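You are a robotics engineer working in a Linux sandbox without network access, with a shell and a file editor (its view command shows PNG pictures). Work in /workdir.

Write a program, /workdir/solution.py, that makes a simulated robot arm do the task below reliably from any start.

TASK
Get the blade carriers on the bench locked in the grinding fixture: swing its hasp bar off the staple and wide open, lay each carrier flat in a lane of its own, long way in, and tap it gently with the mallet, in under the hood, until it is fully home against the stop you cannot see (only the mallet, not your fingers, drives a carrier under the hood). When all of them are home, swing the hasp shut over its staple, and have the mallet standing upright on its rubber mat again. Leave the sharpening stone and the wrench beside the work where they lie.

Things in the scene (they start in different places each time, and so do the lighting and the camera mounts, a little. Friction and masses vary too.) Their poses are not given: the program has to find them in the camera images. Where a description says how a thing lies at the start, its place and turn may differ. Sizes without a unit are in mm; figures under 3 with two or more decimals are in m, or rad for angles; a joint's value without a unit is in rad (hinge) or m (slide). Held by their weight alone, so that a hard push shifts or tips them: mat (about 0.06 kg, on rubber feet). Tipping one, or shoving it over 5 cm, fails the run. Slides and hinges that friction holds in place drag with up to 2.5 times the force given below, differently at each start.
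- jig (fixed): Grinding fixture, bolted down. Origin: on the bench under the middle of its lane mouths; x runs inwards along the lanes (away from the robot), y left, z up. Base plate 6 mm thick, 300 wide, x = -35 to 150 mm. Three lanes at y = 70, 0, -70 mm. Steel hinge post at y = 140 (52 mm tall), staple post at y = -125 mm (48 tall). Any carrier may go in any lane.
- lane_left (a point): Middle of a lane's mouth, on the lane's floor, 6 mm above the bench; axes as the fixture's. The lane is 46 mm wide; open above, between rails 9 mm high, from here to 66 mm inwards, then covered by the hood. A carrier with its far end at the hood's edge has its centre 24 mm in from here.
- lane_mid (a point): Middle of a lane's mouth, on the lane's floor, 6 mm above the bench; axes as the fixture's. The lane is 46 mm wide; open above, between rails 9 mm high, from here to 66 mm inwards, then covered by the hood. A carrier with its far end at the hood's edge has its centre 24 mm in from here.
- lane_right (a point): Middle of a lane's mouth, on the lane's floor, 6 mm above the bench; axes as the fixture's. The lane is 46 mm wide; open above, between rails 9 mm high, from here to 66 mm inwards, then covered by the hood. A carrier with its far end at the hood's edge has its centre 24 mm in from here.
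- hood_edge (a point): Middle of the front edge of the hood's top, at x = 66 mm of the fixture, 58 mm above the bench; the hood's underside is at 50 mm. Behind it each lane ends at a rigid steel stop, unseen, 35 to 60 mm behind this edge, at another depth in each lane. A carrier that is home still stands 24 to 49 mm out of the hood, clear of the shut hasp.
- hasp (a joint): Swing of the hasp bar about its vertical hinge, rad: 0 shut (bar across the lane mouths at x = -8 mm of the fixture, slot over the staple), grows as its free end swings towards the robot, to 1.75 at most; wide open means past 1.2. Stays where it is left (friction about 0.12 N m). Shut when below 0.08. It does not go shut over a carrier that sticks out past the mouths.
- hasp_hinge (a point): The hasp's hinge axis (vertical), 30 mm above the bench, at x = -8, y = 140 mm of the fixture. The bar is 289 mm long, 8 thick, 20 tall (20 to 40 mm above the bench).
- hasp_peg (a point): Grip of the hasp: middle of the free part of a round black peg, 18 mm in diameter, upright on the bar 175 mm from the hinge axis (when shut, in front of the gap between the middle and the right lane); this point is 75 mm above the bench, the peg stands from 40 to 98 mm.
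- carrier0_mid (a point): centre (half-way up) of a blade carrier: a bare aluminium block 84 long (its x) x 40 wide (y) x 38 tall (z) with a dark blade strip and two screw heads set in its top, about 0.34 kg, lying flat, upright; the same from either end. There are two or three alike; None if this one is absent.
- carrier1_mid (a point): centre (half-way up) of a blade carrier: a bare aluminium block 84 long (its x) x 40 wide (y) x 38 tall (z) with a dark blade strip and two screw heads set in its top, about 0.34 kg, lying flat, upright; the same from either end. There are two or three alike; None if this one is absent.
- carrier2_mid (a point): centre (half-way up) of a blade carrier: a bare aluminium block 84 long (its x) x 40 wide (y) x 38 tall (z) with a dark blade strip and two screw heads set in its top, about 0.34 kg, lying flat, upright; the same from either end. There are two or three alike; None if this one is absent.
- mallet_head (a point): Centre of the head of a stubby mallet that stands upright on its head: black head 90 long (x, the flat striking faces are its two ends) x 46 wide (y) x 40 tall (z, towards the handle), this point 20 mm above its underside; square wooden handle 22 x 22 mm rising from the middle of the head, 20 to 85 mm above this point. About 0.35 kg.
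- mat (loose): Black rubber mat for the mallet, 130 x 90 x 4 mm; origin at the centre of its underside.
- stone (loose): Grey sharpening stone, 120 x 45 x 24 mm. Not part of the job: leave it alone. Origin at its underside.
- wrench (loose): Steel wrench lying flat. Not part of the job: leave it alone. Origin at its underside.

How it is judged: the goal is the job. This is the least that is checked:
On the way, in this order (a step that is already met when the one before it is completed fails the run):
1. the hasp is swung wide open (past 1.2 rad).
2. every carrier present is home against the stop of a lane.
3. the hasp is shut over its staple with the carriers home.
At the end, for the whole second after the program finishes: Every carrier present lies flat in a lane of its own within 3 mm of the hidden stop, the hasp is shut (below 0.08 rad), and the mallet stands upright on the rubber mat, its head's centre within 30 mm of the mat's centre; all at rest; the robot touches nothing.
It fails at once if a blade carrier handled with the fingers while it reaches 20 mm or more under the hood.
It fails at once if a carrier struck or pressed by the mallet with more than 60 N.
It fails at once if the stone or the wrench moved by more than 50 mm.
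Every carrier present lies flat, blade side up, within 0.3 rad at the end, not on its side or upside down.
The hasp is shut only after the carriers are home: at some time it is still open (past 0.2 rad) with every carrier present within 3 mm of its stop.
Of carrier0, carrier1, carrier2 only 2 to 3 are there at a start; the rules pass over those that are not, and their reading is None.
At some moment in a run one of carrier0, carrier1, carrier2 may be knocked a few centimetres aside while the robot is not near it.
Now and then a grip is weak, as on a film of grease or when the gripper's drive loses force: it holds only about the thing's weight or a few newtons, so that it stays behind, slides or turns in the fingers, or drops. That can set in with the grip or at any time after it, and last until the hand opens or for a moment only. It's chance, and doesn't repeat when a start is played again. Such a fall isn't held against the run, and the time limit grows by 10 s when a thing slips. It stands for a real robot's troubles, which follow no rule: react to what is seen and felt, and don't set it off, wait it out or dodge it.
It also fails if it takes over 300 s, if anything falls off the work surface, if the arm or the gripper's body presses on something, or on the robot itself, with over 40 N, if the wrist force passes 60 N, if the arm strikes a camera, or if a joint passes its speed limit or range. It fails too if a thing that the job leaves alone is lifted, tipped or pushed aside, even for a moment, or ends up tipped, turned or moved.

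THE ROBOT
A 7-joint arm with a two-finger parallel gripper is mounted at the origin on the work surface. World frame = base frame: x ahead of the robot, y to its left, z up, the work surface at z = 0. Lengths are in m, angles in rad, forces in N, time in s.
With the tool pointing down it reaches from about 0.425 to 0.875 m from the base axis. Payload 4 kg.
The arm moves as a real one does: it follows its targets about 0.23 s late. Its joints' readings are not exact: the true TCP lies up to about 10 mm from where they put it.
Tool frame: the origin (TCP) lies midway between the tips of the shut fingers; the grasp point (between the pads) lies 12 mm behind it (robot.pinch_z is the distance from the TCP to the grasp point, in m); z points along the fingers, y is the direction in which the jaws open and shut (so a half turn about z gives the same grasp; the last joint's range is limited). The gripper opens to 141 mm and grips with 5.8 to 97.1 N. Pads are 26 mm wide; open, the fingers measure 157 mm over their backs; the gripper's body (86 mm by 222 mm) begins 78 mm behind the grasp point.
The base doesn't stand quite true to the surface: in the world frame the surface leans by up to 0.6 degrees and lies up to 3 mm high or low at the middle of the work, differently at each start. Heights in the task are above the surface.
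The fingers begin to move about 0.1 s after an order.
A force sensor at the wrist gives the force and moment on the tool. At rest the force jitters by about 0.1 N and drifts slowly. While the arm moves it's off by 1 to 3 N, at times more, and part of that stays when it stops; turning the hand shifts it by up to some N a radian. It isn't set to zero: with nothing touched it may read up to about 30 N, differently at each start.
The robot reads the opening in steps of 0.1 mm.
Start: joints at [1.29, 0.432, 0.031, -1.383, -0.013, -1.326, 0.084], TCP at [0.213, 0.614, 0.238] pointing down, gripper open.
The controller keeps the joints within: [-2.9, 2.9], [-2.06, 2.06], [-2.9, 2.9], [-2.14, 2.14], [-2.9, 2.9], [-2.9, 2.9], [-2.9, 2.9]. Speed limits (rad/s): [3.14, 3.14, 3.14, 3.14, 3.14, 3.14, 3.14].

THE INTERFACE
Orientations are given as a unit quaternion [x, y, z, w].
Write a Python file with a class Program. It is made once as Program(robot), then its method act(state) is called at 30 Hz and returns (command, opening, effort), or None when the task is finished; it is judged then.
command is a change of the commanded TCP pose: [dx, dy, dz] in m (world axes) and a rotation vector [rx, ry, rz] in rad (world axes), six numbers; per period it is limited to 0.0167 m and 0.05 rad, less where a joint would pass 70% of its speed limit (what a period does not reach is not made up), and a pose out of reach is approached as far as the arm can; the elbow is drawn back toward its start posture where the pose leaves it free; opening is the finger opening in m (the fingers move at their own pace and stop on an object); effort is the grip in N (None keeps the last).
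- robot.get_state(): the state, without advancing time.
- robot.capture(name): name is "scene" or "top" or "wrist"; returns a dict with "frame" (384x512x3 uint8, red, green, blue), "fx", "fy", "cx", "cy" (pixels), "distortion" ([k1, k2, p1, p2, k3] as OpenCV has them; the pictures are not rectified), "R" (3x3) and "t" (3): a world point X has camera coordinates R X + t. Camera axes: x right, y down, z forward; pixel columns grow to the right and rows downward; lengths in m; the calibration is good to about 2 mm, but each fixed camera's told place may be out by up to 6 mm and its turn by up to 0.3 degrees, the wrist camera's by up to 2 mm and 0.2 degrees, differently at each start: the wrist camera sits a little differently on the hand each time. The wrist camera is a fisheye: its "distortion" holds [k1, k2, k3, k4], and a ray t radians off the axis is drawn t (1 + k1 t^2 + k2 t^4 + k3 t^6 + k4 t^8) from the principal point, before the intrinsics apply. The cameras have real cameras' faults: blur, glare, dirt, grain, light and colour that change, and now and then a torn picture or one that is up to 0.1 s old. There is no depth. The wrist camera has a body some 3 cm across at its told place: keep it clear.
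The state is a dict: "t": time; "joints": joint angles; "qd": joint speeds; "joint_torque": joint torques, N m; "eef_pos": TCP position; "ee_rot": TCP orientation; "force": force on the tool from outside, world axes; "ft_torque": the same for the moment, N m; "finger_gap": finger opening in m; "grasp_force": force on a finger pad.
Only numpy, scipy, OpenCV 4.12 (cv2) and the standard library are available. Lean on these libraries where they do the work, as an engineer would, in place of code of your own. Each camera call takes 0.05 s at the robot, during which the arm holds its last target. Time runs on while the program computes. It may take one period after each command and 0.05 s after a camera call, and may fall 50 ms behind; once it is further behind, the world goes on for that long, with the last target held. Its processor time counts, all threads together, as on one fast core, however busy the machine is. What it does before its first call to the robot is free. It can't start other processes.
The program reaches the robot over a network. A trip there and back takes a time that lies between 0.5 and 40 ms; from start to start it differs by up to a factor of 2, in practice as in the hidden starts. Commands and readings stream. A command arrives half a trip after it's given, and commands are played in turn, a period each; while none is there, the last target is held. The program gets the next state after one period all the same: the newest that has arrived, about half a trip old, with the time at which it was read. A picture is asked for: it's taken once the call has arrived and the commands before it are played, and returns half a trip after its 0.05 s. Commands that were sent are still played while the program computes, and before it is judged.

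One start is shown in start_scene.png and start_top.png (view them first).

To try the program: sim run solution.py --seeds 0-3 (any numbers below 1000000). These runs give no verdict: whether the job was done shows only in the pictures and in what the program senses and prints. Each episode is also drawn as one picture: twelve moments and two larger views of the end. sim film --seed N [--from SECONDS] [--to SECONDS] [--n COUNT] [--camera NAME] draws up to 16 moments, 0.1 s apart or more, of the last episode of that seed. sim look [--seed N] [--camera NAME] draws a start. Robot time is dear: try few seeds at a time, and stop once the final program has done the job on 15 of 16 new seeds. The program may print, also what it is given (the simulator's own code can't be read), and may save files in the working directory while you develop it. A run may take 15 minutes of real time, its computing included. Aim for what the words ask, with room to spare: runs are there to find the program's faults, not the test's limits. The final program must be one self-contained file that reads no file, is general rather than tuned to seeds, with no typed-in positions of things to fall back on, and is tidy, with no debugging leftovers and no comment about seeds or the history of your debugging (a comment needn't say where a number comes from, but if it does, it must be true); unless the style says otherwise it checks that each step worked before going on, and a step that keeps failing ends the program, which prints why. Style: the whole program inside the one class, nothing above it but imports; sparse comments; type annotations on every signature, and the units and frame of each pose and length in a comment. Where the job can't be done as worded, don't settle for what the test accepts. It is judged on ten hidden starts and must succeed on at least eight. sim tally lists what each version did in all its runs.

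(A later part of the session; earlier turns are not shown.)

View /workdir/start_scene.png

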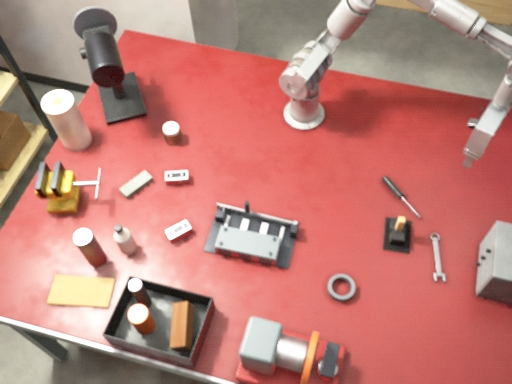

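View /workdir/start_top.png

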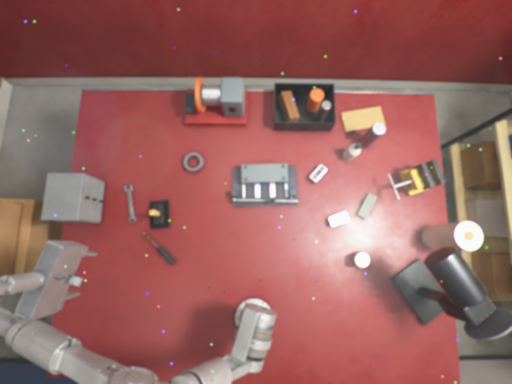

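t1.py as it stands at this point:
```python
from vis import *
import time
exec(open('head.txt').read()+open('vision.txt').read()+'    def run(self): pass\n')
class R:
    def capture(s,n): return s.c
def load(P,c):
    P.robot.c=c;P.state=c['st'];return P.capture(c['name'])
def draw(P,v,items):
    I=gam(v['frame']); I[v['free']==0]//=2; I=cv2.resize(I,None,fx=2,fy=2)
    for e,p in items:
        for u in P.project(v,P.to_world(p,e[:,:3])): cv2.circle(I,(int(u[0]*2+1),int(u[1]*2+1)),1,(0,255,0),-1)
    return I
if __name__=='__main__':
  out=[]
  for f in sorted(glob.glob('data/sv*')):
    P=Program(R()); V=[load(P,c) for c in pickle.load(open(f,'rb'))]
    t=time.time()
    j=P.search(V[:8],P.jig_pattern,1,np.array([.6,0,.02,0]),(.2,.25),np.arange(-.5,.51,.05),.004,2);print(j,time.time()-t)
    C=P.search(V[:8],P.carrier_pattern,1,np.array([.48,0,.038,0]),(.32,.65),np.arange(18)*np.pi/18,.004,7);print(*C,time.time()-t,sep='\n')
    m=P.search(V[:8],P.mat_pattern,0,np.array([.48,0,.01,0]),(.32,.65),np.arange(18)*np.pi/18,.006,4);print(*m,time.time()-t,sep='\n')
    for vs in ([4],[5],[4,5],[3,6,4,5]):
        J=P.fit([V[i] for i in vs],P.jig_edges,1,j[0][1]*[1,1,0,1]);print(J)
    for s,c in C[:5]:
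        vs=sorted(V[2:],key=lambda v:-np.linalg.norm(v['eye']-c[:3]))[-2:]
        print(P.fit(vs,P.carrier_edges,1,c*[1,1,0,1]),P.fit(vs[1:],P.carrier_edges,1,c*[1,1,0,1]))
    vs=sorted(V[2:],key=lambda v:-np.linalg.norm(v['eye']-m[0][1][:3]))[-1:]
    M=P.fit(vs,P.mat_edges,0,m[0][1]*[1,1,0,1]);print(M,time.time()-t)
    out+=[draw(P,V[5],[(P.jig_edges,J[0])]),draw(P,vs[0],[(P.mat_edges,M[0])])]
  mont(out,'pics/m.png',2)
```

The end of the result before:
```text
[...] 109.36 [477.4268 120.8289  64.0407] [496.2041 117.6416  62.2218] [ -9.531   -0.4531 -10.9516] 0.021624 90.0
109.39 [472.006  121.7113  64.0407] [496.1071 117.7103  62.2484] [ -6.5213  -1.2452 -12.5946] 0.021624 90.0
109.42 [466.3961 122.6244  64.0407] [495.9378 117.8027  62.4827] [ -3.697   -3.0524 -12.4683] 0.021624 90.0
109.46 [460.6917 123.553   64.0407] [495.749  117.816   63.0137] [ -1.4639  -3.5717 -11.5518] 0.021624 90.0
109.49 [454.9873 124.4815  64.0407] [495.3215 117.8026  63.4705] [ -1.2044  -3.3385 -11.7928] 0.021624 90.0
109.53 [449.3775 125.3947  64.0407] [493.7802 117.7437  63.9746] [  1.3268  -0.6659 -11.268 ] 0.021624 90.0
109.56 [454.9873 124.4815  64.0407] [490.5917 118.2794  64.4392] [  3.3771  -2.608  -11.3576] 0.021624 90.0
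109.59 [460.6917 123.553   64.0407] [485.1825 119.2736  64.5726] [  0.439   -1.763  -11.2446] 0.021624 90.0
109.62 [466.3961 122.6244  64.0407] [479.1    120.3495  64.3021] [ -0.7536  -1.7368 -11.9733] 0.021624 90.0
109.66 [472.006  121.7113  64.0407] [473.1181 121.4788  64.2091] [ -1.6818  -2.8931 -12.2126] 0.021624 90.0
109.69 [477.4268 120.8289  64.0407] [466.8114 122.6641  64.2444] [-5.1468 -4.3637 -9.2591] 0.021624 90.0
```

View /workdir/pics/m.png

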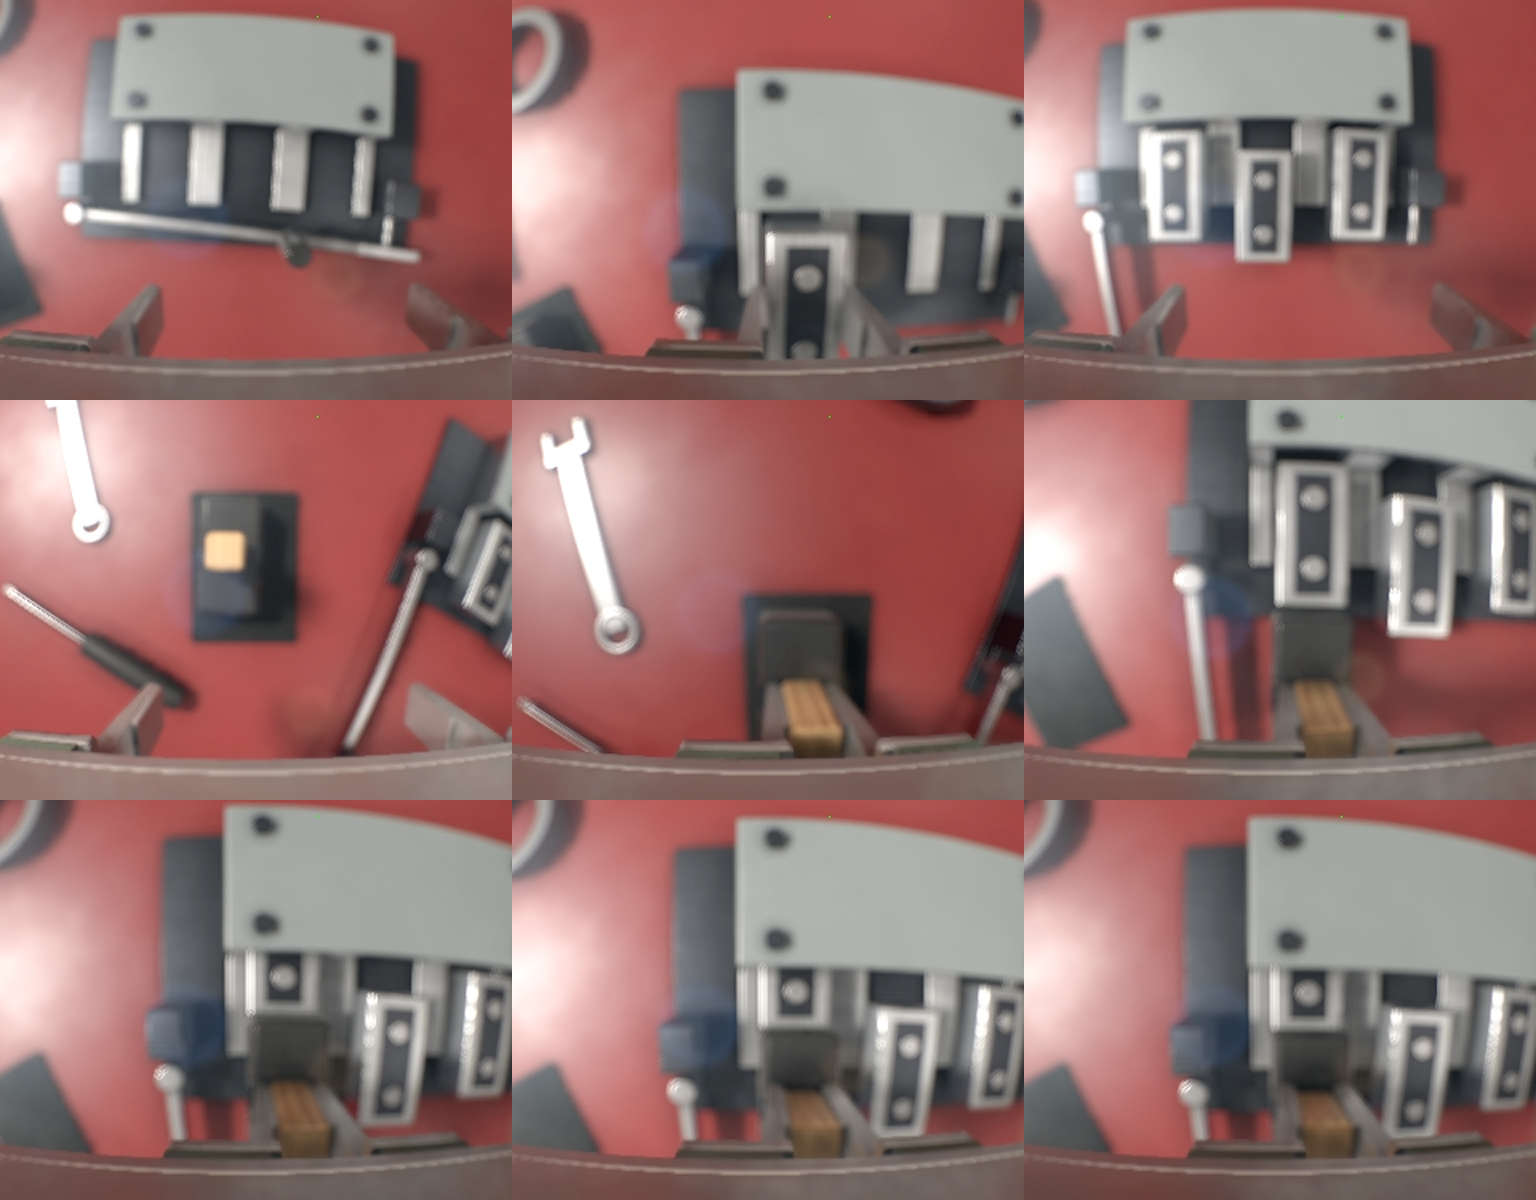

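```bash
cd /workdir; sed -i "s/^exec.*/exec(open('all.txt').read())/" t1.py; cat > t2.py <<'E'
from t1 import *
D,T,J,M=pickle.load(open('data/run_64913074.pkl','rb'))
A,B=[pickle.load(open(f,'rb')) for f in sorted(glob.glob('data/sv*'))]
P=Program(R())
def edges(v,J,axis,fixed,z,rng):
    s=np.arange(*rng,.0002); X=np.zeros((len(fixed),len(s),3)); X[...,axis]=s; X[...,1-axis]=np.array(fixed)[:,None]; X[...,2]=z
    p=P.sample(v,1,P.to_world(J,X))[0].mean(0); g=cv2.GaussianBlur(np.gradient(p)[None],(0,0),4)[0]; a=abs(g)
    return [(round(s[i]*1000,1).item(),int(g[i]*10)) for i in range(1,len(s)-1) if a[i]>a[i-1] and a[i]>=a[i+1] and a[i]>.15*a.max()]
for c,J in [(D[7],np.array([.4914,.0476,.002,-.158])),(B[4],np.array([.4905,.047,.002,-.158])),(A[5],np.array([.5933,-.0714,.002,.151])),(A[4],np.array([.5933,-.0714,.002,.151]))]:
    v=load(P,c); print('eye',P.to_local(J,v['eye']))
    print('rails y',edges(v,J,1,np.linspace(.02,.05,10),.015,(-.12,.12)))
    print('hood y',edges(v,J,1,np.linspace(.095,.12,10),.058,(-.12,.12)))
    print('plate y',edges(v,J,1,np.linspace(.095,.12,10),.006,(-.17,.17)))
    print('hood x',edges(v,J,0,np.linspace(-.015,.015,10),.058,(.05,.17)))
    print('rail x',edges(v,J,0,[.03,.035,.04,-.03,-.035,-.04],.015,(-.03,.02)))
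mont([cv2.resize(gam(D[i]['frame'],.7)[150:280,220:350],None,fx=4,fy=4,interpolation=cv2.INTER_CUBIC) for i in (40,46,-1)],'pics/m.png')
E
python3 t2.py
```

View /workdir/pics/m.png

```text
eye [0.0336 0.0029 0.3304]
rails y [(-105.8, 32), (-97.8, 17), (-89.2, -54), (-48.4, 37), (-28.0, 13), (-20.8, -55), (21.0, 48), (48.0, -54), (90.0, 61), (106.0, -52)]
hood y [(-104.4, 35), (103.6, -21)]
plate y [(-124.8, 29), (122.4, -17), (148.6, -5)]
hood x [(64.8, 42), (148.0, -29)]
rail x [(-25.4, 11), (-15.6, -18), (-0.8, 41)]
eye [0.1365 0.0023 0.3934]
rails y [(-105.4, 44), (-90.6, -48), (-48.0, 42), (-20.8, -52), (21.4, 43), (48.4, -51), (90.8, 41), (106.0, -47)]
hood y [(-104.4, 37), (104.2, -23)]
plate y [(-121.0, 33), (120.0, -19), (149.0, -9)]
hood x [(66.6, 38), (150.2, -38)]
rail x [(-19.0, -14), (-0.0, 37)]
eye [0.0487 0.0884 0.3233]
rails y [(-105.8, 16), (-103.6, 16), (-89.8, -17), (-47.4, 32), (-20.6, -36), (22.8, 37), (48.6, -36), (86.8, -7), (92.2, 32), (105.8, -33)]
hood y [(-102.0, 9), (105.4, -19)]
plate y [(-139.4, 8), (108.6, -15), (149.2, -5)]
hood x [(52.0, -3), (55.6, -2), (60.8, -5), (66.8, 9), (74.4, -1), (80.0, -2), (85.6, -1), (105.6, -2), (116.2, -2), (148.0, -10)]
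rail x [(-21.4, 14), (-12.0, -18), (1.4, 23), (7.6, 16)]
eye [0.0499 0.089  0.3936]
rails y [(-105.2, 17), (-103.2, 17), (-90.2, -19), (-46.8, 32), (-20.8, -36), (22.8, 33), (48.6, -33), (92.0, 28), (106.2, -31)]
hood y [(-102.2, 12), (105.8, -18)]
plate y [(-132.2, 10), (108.4, -16), (149.4, -4)]
hood x [(60.0, -2), (67.0, 9), (149.0, -14)]
rail x [(-21.4, 13), (-11.4, -16), (-1.0, 22), (0.8, 22)]
```

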